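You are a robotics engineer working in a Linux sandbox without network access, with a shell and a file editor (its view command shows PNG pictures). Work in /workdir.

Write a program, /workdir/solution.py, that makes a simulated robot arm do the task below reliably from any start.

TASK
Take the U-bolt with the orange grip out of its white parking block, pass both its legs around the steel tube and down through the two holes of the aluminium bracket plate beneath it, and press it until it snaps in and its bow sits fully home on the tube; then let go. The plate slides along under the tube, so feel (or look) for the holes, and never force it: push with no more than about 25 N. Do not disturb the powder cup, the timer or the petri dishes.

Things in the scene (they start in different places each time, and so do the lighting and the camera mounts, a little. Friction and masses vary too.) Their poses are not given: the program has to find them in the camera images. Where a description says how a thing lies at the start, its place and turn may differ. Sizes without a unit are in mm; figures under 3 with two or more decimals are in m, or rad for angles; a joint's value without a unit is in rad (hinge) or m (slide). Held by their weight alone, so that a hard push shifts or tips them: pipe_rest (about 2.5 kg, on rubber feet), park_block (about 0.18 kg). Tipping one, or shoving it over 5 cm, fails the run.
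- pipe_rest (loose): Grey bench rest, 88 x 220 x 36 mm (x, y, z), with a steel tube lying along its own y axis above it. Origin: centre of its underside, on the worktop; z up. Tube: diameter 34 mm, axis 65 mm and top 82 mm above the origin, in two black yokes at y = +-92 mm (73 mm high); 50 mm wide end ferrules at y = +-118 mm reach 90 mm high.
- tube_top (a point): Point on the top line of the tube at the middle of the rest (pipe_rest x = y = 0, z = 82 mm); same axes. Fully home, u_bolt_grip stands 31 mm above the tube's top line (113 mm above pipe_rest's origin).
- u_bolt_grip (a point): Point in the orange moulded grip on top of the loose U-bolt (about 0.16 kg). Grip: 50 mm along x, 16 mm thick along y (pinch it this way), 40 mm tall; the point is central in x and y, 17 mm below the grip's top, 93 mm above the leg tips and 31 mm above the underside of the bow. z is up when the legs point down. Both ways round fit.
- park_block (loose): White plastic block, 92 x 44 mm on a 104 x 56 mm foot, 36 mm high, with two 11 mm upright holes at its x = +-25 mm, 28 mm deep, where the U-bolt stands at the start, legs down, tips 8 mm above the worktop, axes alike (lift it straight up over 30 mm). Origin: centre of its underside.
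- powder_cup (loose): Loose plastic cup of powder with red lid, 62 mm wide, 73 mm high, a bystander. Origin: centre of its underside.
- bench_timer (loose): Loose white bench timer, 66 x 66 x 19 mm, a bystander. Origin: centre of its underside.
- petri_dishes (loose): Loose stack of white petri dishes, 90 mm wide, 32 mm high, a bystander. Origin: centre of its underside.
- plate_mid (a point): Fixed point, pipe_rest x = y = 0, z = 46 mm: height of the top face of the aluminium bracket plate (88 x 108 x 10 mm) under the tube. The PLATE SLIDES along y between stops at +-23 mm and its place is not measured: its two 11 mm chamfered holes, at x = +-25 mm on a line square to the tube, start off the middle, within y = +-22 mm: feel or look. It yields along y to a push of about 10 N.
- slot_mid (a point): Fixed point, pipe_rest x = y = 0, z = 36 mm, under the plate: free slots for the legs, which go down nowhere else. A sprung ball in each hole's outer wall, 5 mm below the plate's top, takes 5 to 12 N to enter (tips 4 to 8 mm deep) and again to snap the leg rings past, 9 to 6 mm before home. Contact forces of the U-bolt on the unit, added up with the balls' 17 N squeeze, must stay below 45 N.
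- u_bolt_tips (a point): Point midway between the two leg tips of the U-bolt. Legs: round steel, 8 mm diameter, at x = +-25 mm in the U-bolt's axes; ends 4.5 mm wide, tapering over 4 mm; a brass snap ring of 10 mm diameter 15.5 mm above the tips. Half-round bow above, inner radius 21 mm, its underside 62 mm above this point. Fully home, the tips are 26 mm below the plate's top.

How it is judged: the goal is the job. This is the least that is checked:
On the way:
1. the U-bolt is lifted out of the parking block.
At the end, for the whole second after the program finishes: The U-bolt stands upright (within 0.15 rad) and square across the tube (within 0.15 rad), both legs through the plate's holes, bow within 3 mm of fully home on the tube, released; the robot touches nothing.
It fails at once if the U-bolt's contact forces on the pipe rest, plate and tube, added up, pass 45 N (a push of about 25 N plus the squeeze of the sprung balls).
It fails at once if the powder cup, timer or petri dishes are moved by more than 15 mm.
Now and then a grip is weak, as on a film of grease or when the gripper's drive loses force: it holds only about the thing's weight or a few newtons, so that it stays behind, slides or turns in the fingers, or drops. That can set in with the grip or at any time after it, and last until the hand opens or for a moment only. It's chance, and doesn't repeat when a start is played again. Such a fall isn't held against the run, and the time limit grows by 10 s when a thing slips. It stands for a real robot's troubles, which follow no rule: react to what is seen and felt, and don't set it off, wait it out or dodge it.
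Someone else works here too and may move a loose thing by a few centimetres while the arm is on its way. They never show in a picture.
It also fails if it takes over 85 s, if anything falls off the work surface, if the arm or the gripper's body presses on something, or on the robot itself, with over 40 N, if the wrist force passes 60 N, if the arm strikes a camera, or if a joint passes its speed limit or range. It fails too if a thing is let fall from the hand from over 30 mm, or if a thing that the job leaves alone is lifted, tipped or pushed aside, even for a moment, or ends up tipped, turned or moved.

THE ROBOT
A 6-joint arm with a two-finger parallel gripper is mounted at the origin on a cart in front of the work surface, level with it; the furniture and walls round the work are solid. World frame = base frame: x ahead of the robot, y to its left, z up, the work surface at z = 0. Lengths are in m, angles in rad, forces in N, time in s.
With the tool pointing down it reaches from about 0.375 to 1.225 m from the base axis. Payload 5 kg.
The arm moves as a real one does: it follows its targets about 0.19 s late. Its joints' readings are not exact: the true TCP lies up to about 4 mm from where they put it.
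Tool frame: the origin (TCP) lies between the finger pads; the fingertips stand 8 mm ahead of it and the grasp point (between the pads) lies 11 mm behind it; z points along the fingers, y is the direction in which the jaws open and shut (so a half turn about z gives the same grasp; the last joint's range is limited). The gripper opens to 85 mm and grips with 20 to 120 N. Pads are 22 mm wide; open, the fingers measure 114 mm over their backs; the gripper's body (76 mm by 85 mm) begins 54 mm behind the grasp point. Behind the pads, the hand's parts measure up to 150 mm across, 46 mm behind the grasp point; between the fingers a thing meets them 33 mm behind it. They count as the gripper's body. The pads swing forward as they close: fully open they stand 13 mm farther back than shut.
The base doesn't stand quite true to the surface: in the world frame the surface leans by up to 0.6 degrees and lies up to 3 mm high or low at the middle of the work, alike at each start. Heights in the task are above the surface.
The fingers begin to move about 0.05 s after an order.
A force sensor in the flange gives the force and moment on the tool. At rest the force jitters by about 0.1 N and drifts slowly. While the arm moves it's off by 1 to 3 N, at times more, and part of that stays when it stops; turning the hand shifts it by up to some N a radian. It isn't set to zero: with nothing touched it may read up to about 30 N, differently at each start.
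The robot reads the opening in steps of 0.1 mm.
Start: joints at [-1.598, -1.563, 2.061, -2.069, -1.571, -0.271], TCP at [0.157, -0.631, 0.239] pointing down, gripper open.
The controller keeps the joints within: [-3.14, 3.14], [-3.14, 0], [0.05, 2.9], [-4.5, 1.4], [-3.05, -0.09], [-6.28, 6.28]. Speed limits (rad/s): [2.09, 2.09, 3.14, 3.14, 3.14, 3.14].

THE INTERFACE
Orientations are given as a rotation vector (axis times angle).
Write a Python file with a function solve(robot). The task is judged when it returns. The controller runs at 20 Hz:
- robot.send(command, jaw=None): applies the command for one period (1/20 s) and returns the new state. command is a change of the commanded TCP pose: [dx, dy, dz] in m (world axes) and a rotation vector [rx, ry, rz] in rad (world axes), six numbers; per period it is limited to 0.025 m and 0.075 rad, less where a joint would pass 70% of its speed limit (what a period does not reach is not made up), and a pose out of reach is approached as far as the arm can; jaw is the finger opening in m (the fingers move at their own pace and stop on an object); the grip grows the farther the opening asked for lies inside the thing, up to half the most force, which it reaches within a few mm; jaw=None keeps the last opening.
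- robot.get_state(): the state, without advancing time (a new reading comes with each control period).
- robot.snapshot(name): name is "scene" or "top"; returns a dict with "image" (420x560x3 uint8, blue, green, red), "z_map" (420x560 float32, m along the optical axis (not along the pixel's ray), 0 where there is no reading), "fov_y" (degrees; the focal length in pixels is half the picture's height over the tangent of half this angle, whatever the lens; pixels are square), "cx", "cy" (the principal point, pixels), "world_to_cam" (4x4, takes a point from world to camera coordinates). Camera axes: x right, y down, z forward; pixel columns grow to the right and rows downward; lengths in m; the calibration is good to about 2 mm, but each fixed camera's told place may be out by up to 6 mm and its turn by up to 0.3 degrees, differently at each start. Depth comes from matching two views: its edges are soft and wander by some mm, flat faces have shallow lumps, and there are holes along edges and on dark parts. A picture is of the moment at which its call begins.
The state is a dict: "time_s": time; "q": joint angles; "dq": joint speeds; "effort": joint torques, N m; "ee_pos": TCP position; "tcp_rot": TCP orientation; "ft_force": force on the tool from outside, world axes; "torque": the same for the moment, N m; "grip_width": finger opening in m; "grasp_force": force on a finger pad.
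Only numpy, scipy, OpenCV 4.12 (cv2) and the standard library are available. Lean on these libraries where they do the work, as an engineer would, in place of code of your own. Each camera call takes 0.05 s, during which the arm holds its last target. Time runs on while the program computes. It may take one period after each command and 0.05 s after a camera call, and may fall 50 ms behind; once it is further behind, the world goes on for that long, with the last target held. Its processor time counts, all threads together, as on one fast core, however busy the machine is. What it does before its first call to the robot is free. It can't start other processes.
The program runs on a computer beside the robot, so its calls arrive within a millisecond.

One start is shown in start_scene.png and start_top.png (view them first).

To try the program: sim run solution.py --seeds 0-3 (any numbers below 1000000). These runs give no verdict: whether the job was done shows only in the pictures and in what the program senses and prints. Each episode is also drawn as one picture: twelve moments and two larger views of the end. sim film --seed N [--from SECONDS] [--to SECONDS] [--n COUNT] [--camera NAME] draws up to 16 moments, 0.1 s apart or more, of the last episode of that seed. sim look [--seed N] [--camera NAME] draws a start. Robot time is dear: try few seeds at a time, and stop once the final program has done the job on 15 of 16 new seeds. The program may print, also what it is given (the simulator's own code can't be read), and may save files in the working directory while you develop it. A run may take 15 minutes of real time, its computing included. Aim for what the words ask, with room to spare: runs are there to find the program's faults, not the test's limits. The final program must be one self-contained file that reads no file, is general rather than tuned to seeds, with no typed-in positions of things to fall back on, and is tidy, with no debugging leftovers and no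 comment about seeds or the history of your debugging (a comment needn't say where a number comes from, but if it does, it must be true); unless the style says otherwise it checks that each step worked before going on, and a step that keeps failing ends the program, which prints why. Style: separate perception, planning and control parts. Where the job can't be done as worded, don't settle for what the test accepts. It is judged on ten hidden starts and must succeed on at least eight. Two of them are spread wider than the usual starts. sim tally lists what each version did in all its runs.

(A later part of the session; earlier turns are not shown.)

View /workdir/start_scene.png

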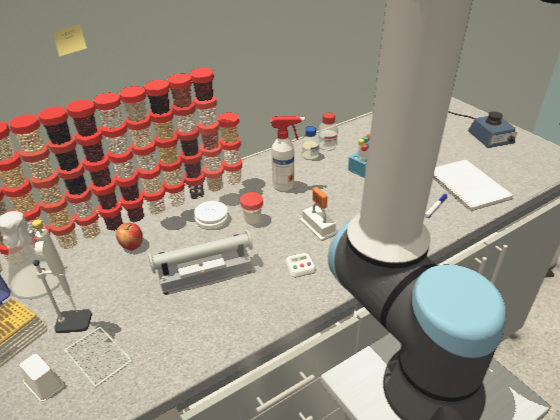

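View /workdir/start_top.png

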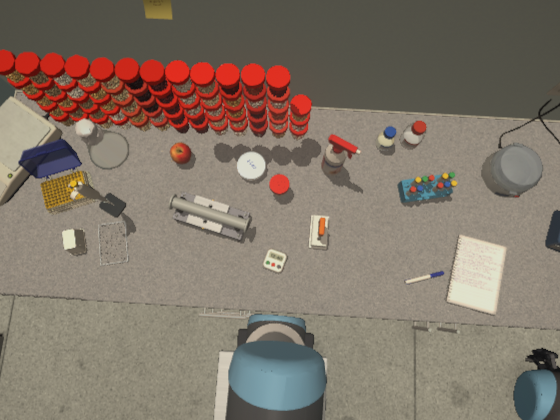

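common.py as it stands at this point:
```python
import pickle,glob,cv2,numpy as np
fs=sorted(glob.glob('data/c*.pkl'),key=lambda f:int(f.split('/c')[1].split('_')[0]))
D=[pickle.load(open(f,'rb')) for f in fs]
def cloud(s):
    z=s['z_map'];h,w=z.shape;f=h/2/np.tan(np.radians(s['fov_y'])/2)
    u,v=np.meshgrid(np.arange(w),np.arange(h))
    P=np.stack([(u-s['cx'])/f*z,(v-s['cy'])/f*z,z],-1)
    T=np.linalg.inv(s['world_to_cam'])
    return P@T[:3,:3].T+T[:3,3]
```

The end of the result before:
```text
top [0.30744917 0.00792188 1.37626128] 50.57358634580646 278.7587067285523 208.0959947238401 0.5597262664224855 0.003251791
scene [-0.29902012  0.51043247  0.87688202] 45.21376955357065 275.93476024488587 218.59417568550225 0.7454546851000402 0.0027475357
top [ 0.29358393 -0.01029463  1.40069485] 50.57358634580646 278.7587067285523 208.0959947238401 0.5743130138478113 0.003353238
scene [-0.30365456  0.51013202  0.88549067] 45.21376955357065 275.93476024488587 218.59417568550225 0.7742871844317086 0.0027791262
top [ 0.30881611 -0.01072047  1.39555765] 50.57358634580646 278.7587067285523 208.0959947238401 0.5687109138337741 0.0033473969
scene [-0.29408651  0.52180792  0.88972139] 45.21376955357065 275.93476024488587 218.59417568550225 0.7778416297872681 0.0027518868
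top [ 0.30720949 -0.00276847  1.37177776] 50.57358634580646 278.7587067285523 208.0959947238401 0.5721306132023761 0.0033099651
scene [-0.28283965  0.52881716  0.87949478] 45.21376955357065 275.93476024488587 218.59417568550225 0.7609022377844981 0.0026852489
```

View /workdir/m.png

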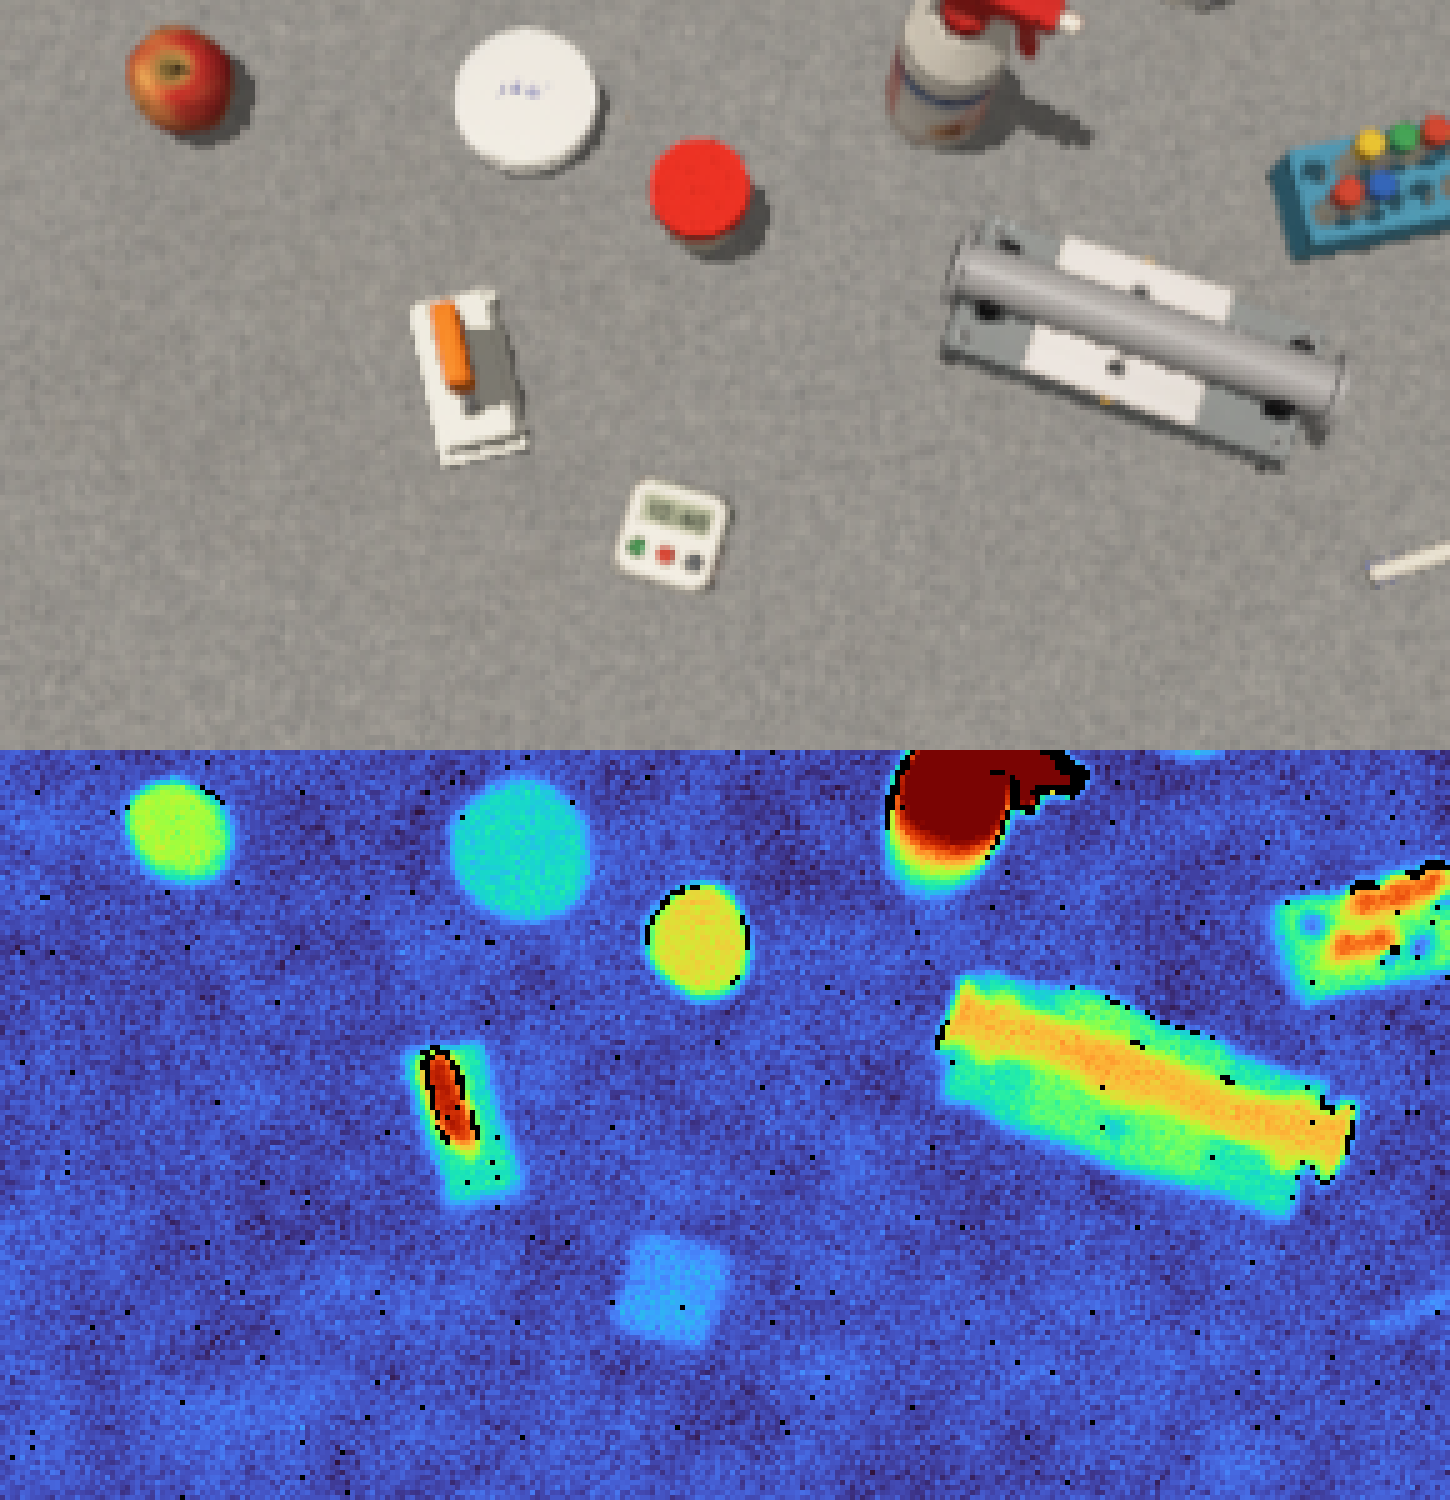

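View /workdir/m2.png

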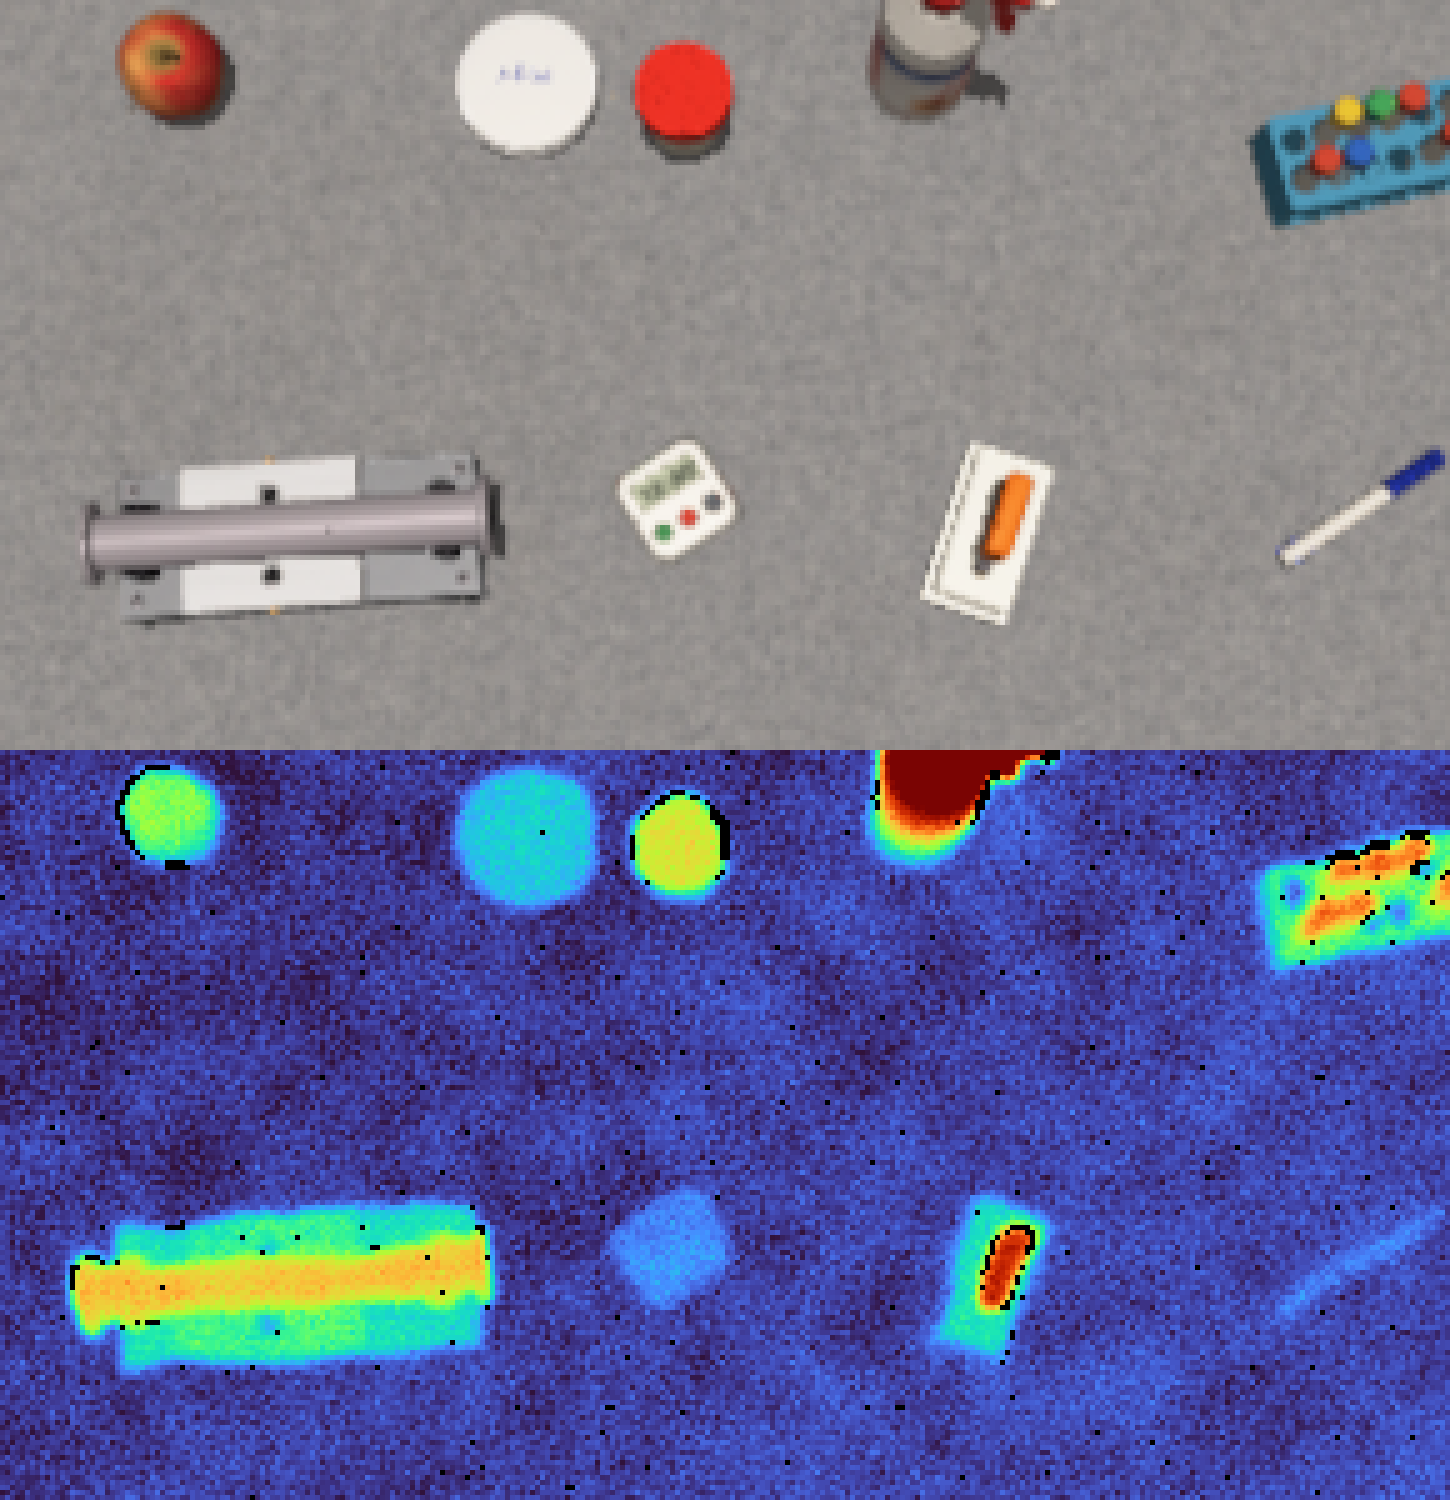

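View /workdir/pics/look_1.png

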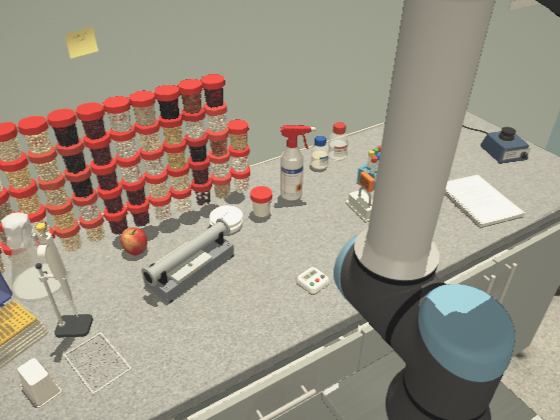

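```bash
cd /workdir; cat > per.py <<'E'
import cv2, numpy as np, time
from scipy.optimize import least_squares
from scipy.ndimage import map_coordinates
from scipy.spatial.transform import Rotation
UP=np.array([0,0,1.])
def rot_z(a):
    c,s=np.cos(a),np.sin(a);return np.array([[c,-s,0],[s,c,0],[0,0,1.]])
class View:
    def __init__(self, shots):
        s=shots[0]
        self.image=np.mean([x['image'] for x in shots],axis=0,dtype=np.float32)
        z=np.array([x['z_map'] for x in shots]);n=(z>0).sum(0)
        self.depth=z.sum(0)/np.maximum(n,1);self.valid=n>0
        h,w=self.depth.shape
        self.f=h/2/np.tan(np.radians(s['fov_y'])/2);self.c=np.array([s['cx'],s['cy']])
        T=np.asarray(s['world_to_cam']);self.R=T[:3,:3];self.eye=-self.R.T@T[:3,3]
        u,v=np.meshgrid(np.arange(w),np.arange(h))
        self.rays=(np.stack([(u-self.c[0])/self.f,(v-self.c[1])/self.f,np.ones((h,w))],-1)@self.R).astype(np.float32)
        self.points=self.rays*self.depth[...,None]+self.eye
    def project(self,p):
        q=(p-self.eye)@self.R.T
        return q[...,:2]/q[...,2:]*self.f+self.c
    def sample(self,ch,p):
        uv=self.project(p);return map_coordinates(ch,[uv[...,1],uv[...,0]],order=1,mode='nearest')
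def fit_table(v):
    p=v.points[::3,::3][v.valid[::3,::3]]
    p=p[(abs(p[:,2])<.03)&(p[:,0]>.3)&(abs(p[:,1])<.6)]
    A=np.c_[p[:,:2],np.ones(len(p))];c=np.array([0,0,np.median(p[:,2])])
    for tol in(.015,.008,.006,.006):
        k=abs(p[:,2]-A@c)<tol;c=np.linalg.lstsq(A[k],p[k,2],rcond=None)[0]
    return c
def hts(v,c): return v.points[...,2]-v.points[...,:2]@c[:2]-c[2]
def rest_h(x,y):
    x,y=abs(x),abs(y)
    s=lambda d:1/(1+np.exp(-np.clip(d/.002,-30,30)))
    h=.036*s(.044-x)*s(.11-y)+.010*s(.044-x)*s(.054-y)
    t=s(.017-x)*s(.125-y)
    return h*(1-t)+t*.080
def coarse(v,c):
    H=hts(v,c);cell=.005;o=np.array([.25,-.65]);n=(160,260)
    ij=np.floor((v.points[...,:2]-o)/cell).astype(int)
    k=v.valid&(ij>=0).all(-1)&(ij<n).all(-1)&(H>-.02)&(H<.15)
    G=np.full(n,-1,np.float32);np.maximum.at(G,(ij[k][:,0],ij[k][:,1]),H[k].astype(np.float32))
    bands=[(-.02,.018),(.024,.056),(.066,.098)]
    M=[((G>a)&(G<b)).astype(np.float32) for a,b in bands];seen=(G>-1).astype(np.float32)
    g=np.arange(-30,31)*cell;X,Y=np.meshgrid(g,g,indexing='ij');best=(-1,)
    for yaw in np.radians(np.arange(-90,90,5)):
        x=abs(X*np.cos(yaw)+Y*np.sin(yaw));y=abs(-X*np.sin(yaw)+Y*np.cos(yaw))
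        tube=(x<.014)&(y<.12);deck=(x>.023)&(x<.042)&(y<.106)
        rim=~((x<.05)&(y<.132))&(x<.06)&(y<.142)
        S=sum(w*cv2.filter2D(m,-1,(t/t.sum()).astype(np.float32),borderType=0) for m,t,w in zip(M,(rim,deck,tube),(.2,.4,.4)))
        i=np.unravel_index(S.argmax(),n)
        if S[i]>best[0]:best=(S[i],*(o+(np.array(i)+.5)*cell),yaw)
    p0=np.array(best[1:])
    q=(v.points-[*p0[:2],0])@rot_z(p0[2])
    k=v.valid&(abs(q[...,0])<.06)&(abs(q[...,1])<.14)&(H<.11)
    P=v.points[k];h=H[k]
    def res(p):
        q=(P-[p[0],p[1],0])@rot_z(p[2]);return rest_h(q[:,0],q[:,1])-h
    r=least_squares(res,p0,loss='soft_l1',f_scale=.005,x_scale=[1,1,10])
    return best[0],r.x
if __name__=='__main__':
    from common import D
    out=[]
    for d in D:
        v=View(d['top']);c=fit_table(v);t=time.process_time();s,p=coarse(v,c);
        v2=View(d['scene']);c2=fit_table(v2)
        print(np.round(np.degrees(c[:2]),2),round(1000*(c@[.6,0,1]),1),np.round(np.degrees(c2[:2]),2),round(1000*(c2@[.6,0,1]),1),round(s,2),p.round(4),round(time.process_time()-t,2))
        X,Y=np.meshgrid(np.arange(70,-70,-.5)/1000,np.arange(140,-140,-.5)/1000,indexing='ij')
        P=np.stack([X,Y,0*X],-1)@rot_z(p[2]).T+[p[0],p[1],c@[p[0],p[1],1]+.046]
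        uv=v.project(P).astype(np.float32)
        im=cv2.remap(v.image,uv[...,0],uv[...,1],cv2.INTER_CUBIC).clip(0,255).astype(np.uint8)
        for x in(-44,-25,25,44):cv2.line(im,(0,140-2*x),(30,140-2*x),(0,0,255));cv2.line(im,(530,140-2*x),(560,140-2*x),(0,0,255))
        out.append(im)
    cv2.imwrite('m.png',np.vstack([np.hstack(out[i:i+3]) for i in range(0,12,3)]))
E
OMP_NUM_THREADS=1 python3 per.py
```

View /workdir/m.png

```text
[-0.19  0.03] 2.2 [-0.36  0.25] -0.3 0.96 [ 0.5758 -0.2669 -0.3476] 0.19
[-0.06  0.12] 3.5 [-0.02  0.26] -7.4 0.95 [ 0.5838 -0.241  -0.2871] 0.19
[-0.27 -0.2 ] -1.6 [-0.07 -0.14] 0.7 0.96 [0.4388 0.2427 0.0546] 0.18
[-0.25  0.22] -1.3 [-0.03  0.19] -2.1 0.95 [0.5924 0.2509 0.3117] 0.18
[-0.36  0.01] -8.3 [-0.28  0.  ] 4.8 0.96 [ 0.5252 -0.1053 -0.3032] 0.18
[-0.27  0.04] 1.5 [-0.18 -0.1 ] 1.9 0.96 [ 0.5779  0.1682 -0.1526] 0.18
[-0.08 -0.15] 3.9 [-0.09  0.03] 5.4 0.97 [ 0.5526 -0.2106 -0.0857] 0.19
[0.1  0.08] -1.3 [-0.19  0.05] -3.6 0.98 [ 0.4579  0.2843 -0.1912] 0.19
[-0.28  0.04] -0.9 [ 0.08 -0.15] 2.0 0.95 [ 0.5399 -0.143   0.2103] 0.19
[-0.12 -0.  ] 1.1 [-0.04  0.25] 2.1 0.94 [0.6179 0.2359 0.1795] 0.18
[-0.24  0.29] 4.6 [-0.1   0.18] 2.7 0.97 [ 0.5282 -0.307  -0.2418] 0.18
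[-0.4  -0.02] 0.7 [-0.34 -0.08] -0.4 0.96 [ 0.5706 -0.2857 -0.3267] 0.19
```

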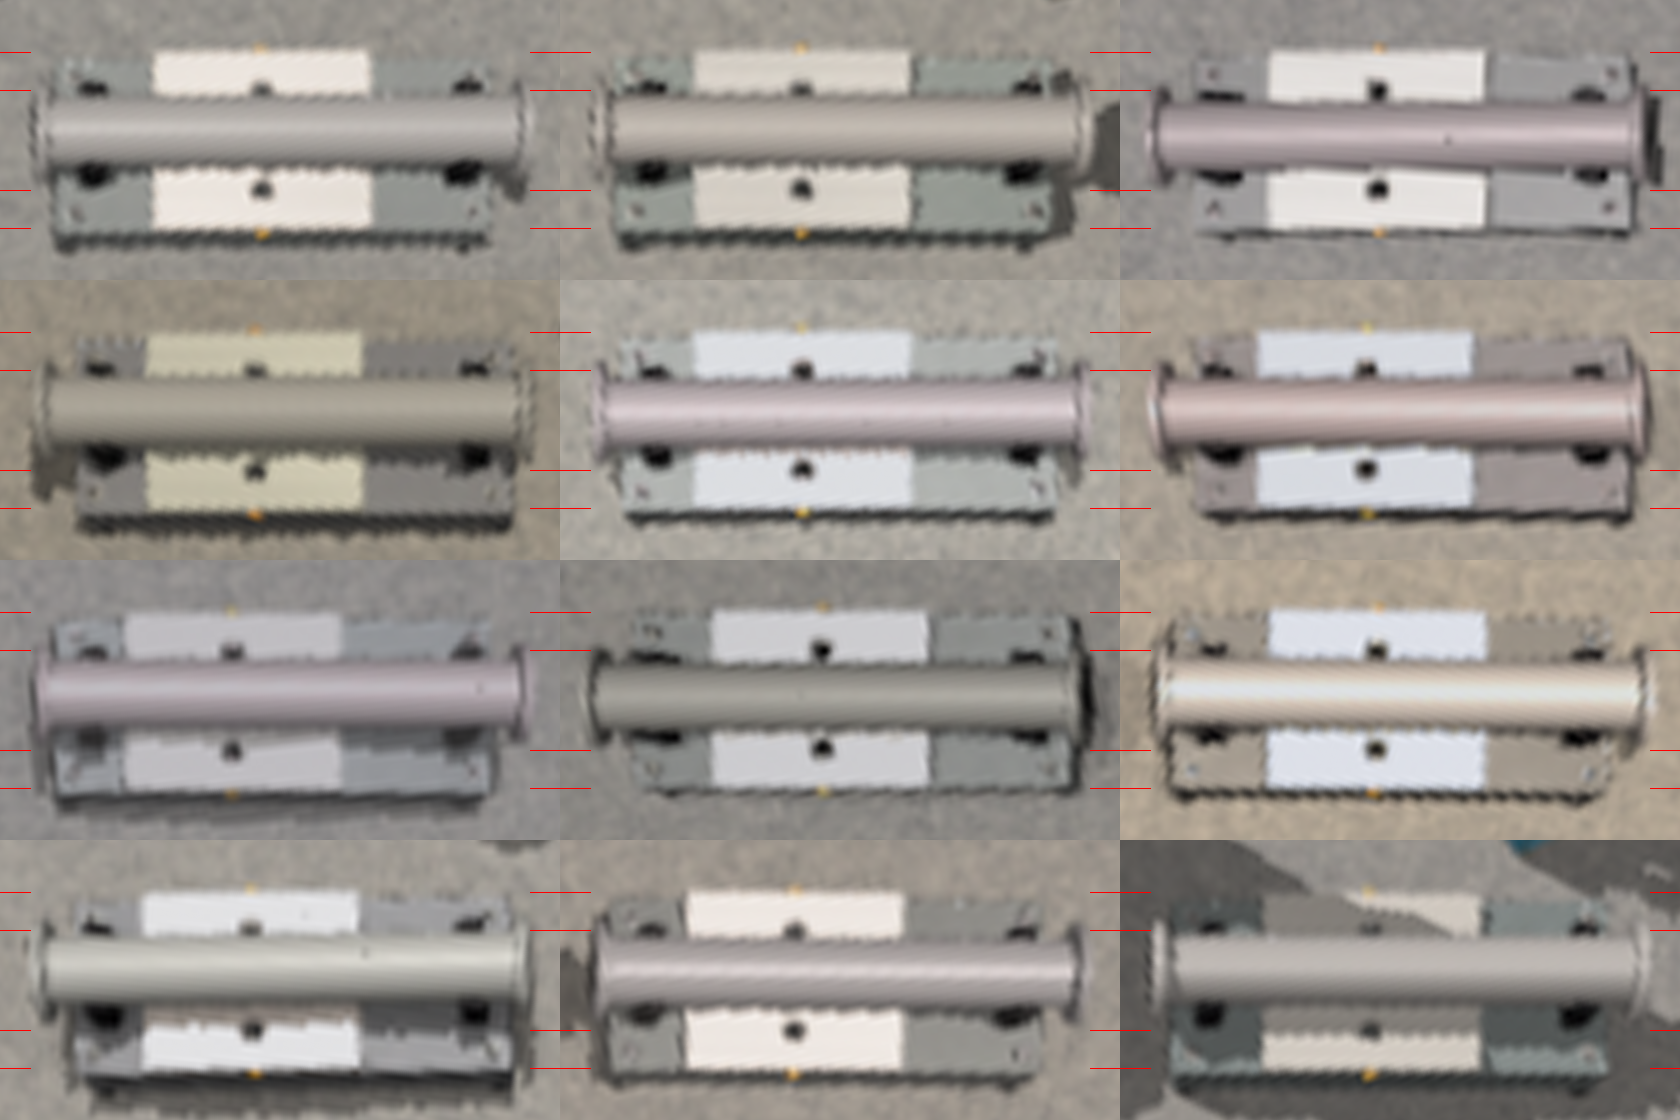

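```bash
cd /workdir; cat > per2.py <<'E'
from per import *
from scipy.special import erf
def poly_cover(poly,uv,blur=.6):
    hull=cv2.convexHull(poly.astype(np.float32),returnPoints=False).ravel();a=poly[hull];e=np.roll(a,-1,0)-a
    n=np.c_[-e[:,1],e[:,0]];n/=np.linalg.norm(n,axis=1,keepdims=True)+1e-9
    n*=np.sign(((a.mean(0)-a)*n).sum(1))[:,None]
    d=(uv@n.T-(a*n).sum(1)).min(1)
    return .5+.5*erf(d/blur/1.414)
def find_grip(v,c):
    H=hts(v,c);hsv=cv2.cvtColor(v.image.astype(np.uint8),cv2.COLOR_BGR2HSV)
    m=cv2.inRange(hsv,(8,150,60),(18,255,255))
    n,lab,st,cen=cv2.connectedComponentsWithStats(m);out=[]
    for i in range(1,n):
        if st[i,4]<20:continue
        k=(lab==i)&v.valid
        out.append((st[i,4],np.percentile(H[k],75),v.points[k].mean(0),hsv[k].mean(0),i))
    out.sort(key=lambda a:-a[0])
    print([(a[0],round(a[1],3),a[2].round(2).tolist(),a[3].round().tolist()) for a in out[:3]])
    a=[a for a in out if .095<a[1]<.135][0]
    k=lab==a[4];z=c@[*a[2][:2],1]+.118
    P=v.eye+v.rays[k]*((z-v.eye[2])/v.rays[k][:,2:]);w,V=np.linalg.eigh(np.cov(P[:,:2].T));yaw=np.arctan(V[1,1]/V[0,1])
    k=cv2.dilate(k.astype(np.uint8),np.ones((7,7),np.uint8))>0
    uv=np.argwhere(k)[:,::-1].astype(float);o=(v.image[...,2]-v.image[...,0])[k]
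    box=np.array([[x,y,zz] for zz in(0,-.04) for x in(-.025,.025) for y in(-.008,.008)])
    def res(p):
        q=v.project(box@rot_z(p[2]).T+[p[0],p[1],z]);t=poly_cover(q[:4],uv);s=poly_cover(q,uv)-t
        A=np.c_[t,s,np.ones(len(t))];co=np.linalg.lstsq(A,o,rcond=None)[0];res.co=co;return A@co-o
    r=least_squares(res,[*P[:,:2].mean(0),yaw],x_scale=[1,1,30],diff_step=None)
    return r.x,z,res.co,np.sqrt(np.mean(r.fun**2))
if __name__=='__main__':
    from common import D
    out=[]
    for d in D:
        v=View(d['top']);c=fit_table(v);t=time.process_time();p,z,co,e=find_grip(v,c);print('  ',p.round(4),co.round(),round(e,1),round(time.process_time()-t,2))
        X,Y=np.meshgrid(np.arange(70,-70,-.5)/1000,np.arange(50,-50,-.5)/1000,indexing='ij')
        for zz in(0,.082):
            P=np.stack([X,Y,0*X],-1)@rot_z(p[2]).T+[p[0],p[1],z-zz]
            uv=v.project(P).astype(np.float32)
            im=cv2.remap(v.image,uv[...,0],uv[...,1],cv2.INTER_CUBIC).clip(0,255).astype(np.uint8)
            a,b=(16,50) if zz==0 else (44,92)
            cv2.rectangle(im,(100-a,140-b),(100+a,140+b),(255,0,0))
            out.append(im)
    cv2.imwrite('m.png',np.vstack([np.hstack(out[i:i+8]) for i in range(0,24,8)]))
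E
OMP_NUM_THREADS=1 python3 per2.py
cat > ex.py <<'E'
import sys,pickle;sys.path.insert(0,'/workdir')
from per2 import *
def solve(robot):
    v=View([robot.snapshot('top') for _ in range(2)]);c=fit_table(v);_,r=coarse(v,c);g,z,_,_=find_grip(v,c)
    s=robot.get_state();cur=[s['ee_pos'].copy(),Rotation.from_rotvec(s['tcp_rot'])];log=[];shots=[]
    def go(p,yaw,T,hold=12):
        R=Rotation.from_euler('z',yaw)*Rotation.from_euler('x',np.pi);d=np.array(p)-cur[0];w=(R*cur[1].inv()).as_rotvec()
        n=int(T*20);t=np.linspace(0,1,n+1);u=np.diff(t**3*(10-15*t+6*t*t))
        for a in list(u)+[0]*hold:
            s=robot.send(np.r_[d*a,w*a]);log.append(s)
        cur[:]=[np.array(p),R]
        print(round(s['time_s'],2),'err',((s['ee_pos']-p)*1000).round(2),(Rotation.from_rotvec(s['tcp_rot'])*R.inv()).as_rotvec().round(4),s['q'].round(2),s['ft_force'].round(2),s['torque'].round(3))
        shots.append((s,robot.snapshot('top'),robot.snapshot('scene')))
    go([.42,-.45,.3],-.6,2)
    go([g[0],g[1]-.12,.26],g[2],3)
    go([g[0],g[1],.26],g[2],1.2)
    go([g[0],g[1],.15],g[2],1.2)
    go([g[0],g[1],.26],g[2],1.)
    go([r[0],r[1],.26],r[2],2.5)
    go([r[0],r[1],.19],r[2],1)
    print(g,r)
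    pickle.dump((log,shots,g,r,c),open('data/e_%d.pkl'%(1000*g[1]),'wb'))
E
sim run ex.py --seeds 0-1; ls data pics
```

View /workdir/m.png

```text
[(np.int32(146), np.float64(0.059), [0.74, 0.34, 0.06], [12.0, 173.0, 182.0]), (np.int32(92), np.float64(0.115), [0.56, 0.15, 0.11], [13.0, 210.0, 219.0]), (np.int32(20), np.float64(0.199), [0.83, 0.51, 0.19], [11.0, 158.0, 135.0])]
   [0.5575 0.147  0.2348] [189.  23.  10.] 13.3 0.02
[(np.int32(144), np.float64(0.06), [0.74, 0.34, 0.06], [12.0, 176.0, 184.0]), (np.int32(115), np.float64(0.114), [0.66, 0.27, 0.1], [13.0, 219.0, 175.0]), (np.int32(42), np.float64(0.195), [0.82, 0.15, 0.18], [13.0, 167.0, 112.0])]
   [ 0.6561  0.2703 -0.4308] [187.  35.   9.] 12.3 0.01
[(np.int32(138), np.float64(0.059), [0.74, 0.34, 0.05], [12.0, 170.0, 177.0]), (np.int32(94), np.float64(0.115), [0.44, -0.19, 0.1], [13.0, 208.0, 220.0]), (np.int32(24), np.float64(0.199), [0.82, 0.14, 0.18], [11.0, 165.0, 113.0])]
   [ 0.437  -0.1858 -0.3541] [189.  -8.  11.] 13.4 0.01
[(np.int32(161), np.float64(0.059), [0.73, 0.35, 0.05], [12.0, 180.0, 171.0]), (np.int32(108), np.float64(0.113), [0.56, -0.28, 0.1], [13.0, 220.0, 191.0]), (np.int32(56), np.float64(0.269), [0.82, 0.71, 0.26], [15.0, 160.0, 120.0])]
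   [ 0.5599 -0.2758 -0.0849] [178.  20.  21.] 13.2 0.02
[(np.int32(142), np.float64(0.061), [0.73, 0.34, 0.05], [12.0, 174.0, 189.0]), (np.int32(112), np.float64(0.115), [0.59, 0.32, 0.1], [14.0, 216.0, 173.0]), (np.int32(20), np.float64(0.201), [0.81, 0.15, 0.18], [12.0, 168.0, 95.0])]
   [ 0.5908  0.3147 -0.3121] [172.  31.   5.] 13.6 0.01
[(np.int32(136), np.float64(0.061), [0.73, 0.34, 0.06], [13.0, 179.0, 185.0]), (np.int32(87), np.float64(0.115), [0.56, -0.27, 0.11], [14.0, 212.0, 191.0]), (np.int32(38), np.float64(0.183), [0.82, 0.15, 0.17], [13.0, 168.0, 97.0])]
   [ 0.5594 -0.2665 -0.4818] [168.  11.   4.] 20.6 0.01
[(np.int32(111), np.float64(0.061), [0.74, 0.34, 0.06], [12.0, 163.0, 170.0]), (np.int32(83), np.float64(0.115), [0.56, 0.2, 0.11], [15.0, 179.0, 176.0])]
   [ 0.5539  0.1995 -0.1577] [133.  22.  -0.] 9.6 0.01
[(np.int32(147), np.float64(0.06), [0.74, 0.34, 0.05], [12.0, 177.0, 162.0]), (np.int32(110), np.float64(0.115), [0.57, -0.26, 0.09], [14.0, 214.0, 164.0]), (np.int32(46), np.float64(0.185), [0.83, 0.15, 0.17], [13.0, 168.0, 89.0])]
   [ 0.5687 -0.2538  0.3201] [166.  27.   2.] 12.0 0.01
[(np.int32(151), np.float64(0.059), [0.74, 0.34, 0.05], [13.0, 180.0, 192.0]), (np.int32(80), np.float64(0.114), [0.55, 0.11, 0.1], [16.0, 212.0, 190.0]), (np.int32(48), np.float64(0.192), [0.82, 0.15, 0.17], [14.0, 169.0, 110.0])]
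   [ 0.5444  0.1099 -0.1097] [163.  15.  15.] 18.1 0.01
[(np.int32(141), np.float64(0.058), [0.74, 0.34, 0.05], [12.0, 176.0, 184.0]), (np.int32(90), np.float64(0.115), [0.58, -0.11, 0.1], [15.0, 202.0, 190.0]), (np.int32(35), np.float64(0.185), [0.83, 0.15, 0.17], [13.0, 167.0, 100.0])]
   [ 0.5756 -0.113   0.4001] [168.  19.   6.] 13.3 0.01
[(np.int32(129), np.float64(0.06), [0.73, 0.34, 0.06], [12.0, 167.0, 190.0]), (np.int32(100), np.float64(0.113), [0.49, 0.29, 0.11], [11.0, 190.0, 213.0])]
   [0.4902 0.2849 0.3467] [164.  27.  18.] 11.0 0.01
[(np.int32(146), np.float64(0.06), [0.73, 0.34, 0.05], [12.0, 174.0, 171.0]), (np.int32(110), np.float64(0.114), [0.5, 0.18, 0.1], [12.0, 217.0, 184.0]), (np.int32(26), np.float64(0.279), [0.81, 0.15, 0.27], [13.0, 165.0, 99.0])]
   [ 0.4989  0.1813 -0.3629] [175.  27.  10.] 15.2 0.01
seed 0: ran (18.44 s, 0.24 s of it while the program computed)
  peaks (forces smoothed over 0.04 s; joint_speed as a share of its limit): {'wrist_N': 0.81, 'joint_speed': 0.27}
  printed:
    [(np.int32(145), np.float64(0.06), [0.74, 0.34, 0.06], [12.0, 172.0, 183.0]), (np.int32(92), np.float64(0.114), [0.56, 0.15, 0.11], [13.0, 209.0, 220.0])]
    2.94 err [-0.01 -0.01 -0.01] [ 0.  0. -0.] [-1.11 -1.67  2.05 -1.95 -1.57 -0.51] [  4.46  15.51 -27.68] [0.36  0.046 0.088]
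    6.64 err [-0.02  0.   -0.01] [-0.  0. -0.] [-0.27 -1.75  2.18 -2.01 -1.57 -0.5 ] [  1.72  11.72 -27.5 ] [ 0.14  -0.059 -0.012]
    8.54 err [-0.   -0.01  0.01] [-0. -0.  0.] [-0.05 -1.71  2.16 -2.02 -1.57 -0.28] [  1.62  11.65 -27.07] [ 0.13  -0.052 -0.014]
    10.44 err [-0.02 -0.01  0.  ] [-0.  0. -0.] [-0.05 -1.59  2.28 -2.26 -1.57 -0.28] [  1.49  11.83 -26.78] [ 0.148 -0.044 -0.003]
    12.14 err [-0.   -0.   -0.02] [-0. -0.  0.] [-0.05 -1.71  2.16 -2.02 -1.57 -0.28] [  1.97  11.8  -27.83] [ 0.145 -0.068 -0.018]
    15.34 err [-0.01  0.01 -0.01] [0. 0. 0.] [-0.71 -1.61  2.06 -2.03 -1.57 -0.36] [  2.98  14.9  -27.37] [0.301 0.041 0.06 ]
    17.04 err [-0.01  0.    0.  ] [ 0.  0. -0.] [-0.71 -1.54  2.14 -2.17 -1.57 -0.36] [  2.94  14.81 -27.3 ] [0.289 0.03  0.057]
    [0.55750657 0.14694712 0.23466743] [ 0.57613446 -0.2659077  -0.34908449]
seed 1: ran (18.46 s, 0.26 s of it while the program computed)
  peaks (forces smoothed over 0.04 s; joint_speed as a share of its limit): {'wrist_N': 0.8, 'joint_speed': 0.33}
  printed:
    [(np.int32(158), np.float64(0.06), [0.73, 0.35, 0.06], [12.0, 180.0, 172.0]), (np.int32(108), np.float64(0.113), [0.56, -0.28, 0.1], [13.0, 223.0, 192.0]), (np.int32(55), np.float64(0.271), [0.82, 0.71, 0.26], [15.0, 161.0, 120.0])]
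    2.96 err [-0.03 -0.   -0.  ] [-0.  0. -0.] [-1.11 -1.67  2.05 -1.95 -1.57 -0.51] [  3.4  -12.75  -7.24] [ 0.027  0.055 -0.093]
    6.66 err [-0.01  0.01  0.01] [-0.  0. -0.] [-0.87 -1.52  1.98 -2.03 -1.57 -0.79] [  3.12 -10.93  -7.07] [-0.014  0.09  -0.137]
    8.56 err [-0.01 -0.02  0.01] [-0.  0. -0.] [-0.74 -1.63  2.08 -2.03 -1.57 -0.66] [  3.86 -11.33  -6.8 ] [-0.021  0.082 -0.142]
    10.46 err [-0.02  0.02 -0.  ] [0. 0. 0.] [-0.74 -1.51  2.19 -2.26 -1.57 -0.66] [  3.99 -11.06  -6.9 ] [-0.029  0.073 -0.153]
    12.16 err [-0.01  0.01 -0.  ] [-0. -0.  0.] [-0.74 -1.63  2.08 -2.03 -1.57 -0.66] [  4.   -11.26  -7.36] [-0.009  0.087 -0.148]
    15.36 err [-0.01 -0.    0.  ] [-0.  0.  0.] [ 0.13 -1.59  2.05 -2.03 -1.57 -0.19] [ 2.95 -9.88 -7.05] [-0.045  0.105 -0.168]
    17.06 err [-0.01  0.01  0.02] [-0. -0.  0.] [ 0.13 -1.53  2.12 -2.17 -1.57 -0.19] [ 2.81 -9.73 -6.4 ] [-0.038  0.081 -0.159]
    [ 0.55993817 -0.27581771 -0.08448233] [0.59232775 0.25075657 0.31220578]
seed 0 drawn, picture: /workdir/pics/film_14_0.png
seed 1 drawn, picture: /workdir/pics/film_14_1.png
2 run
data:
c0_2035.pkl
c10_43720.pkl
c11_44466.pkl
c1_26431.pkl
c2_26887.pkl
c3_26900.pkl
c4_28057.pkl
c5_35946.pkl
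c6_36967.pkl
c7_37689.pkl
c8_38106.pkl
c9_43665.pkl
e_-275.pkl
e_146.pkl

pics:
film_14_0.png
film_14_1.png
look_1.png
```

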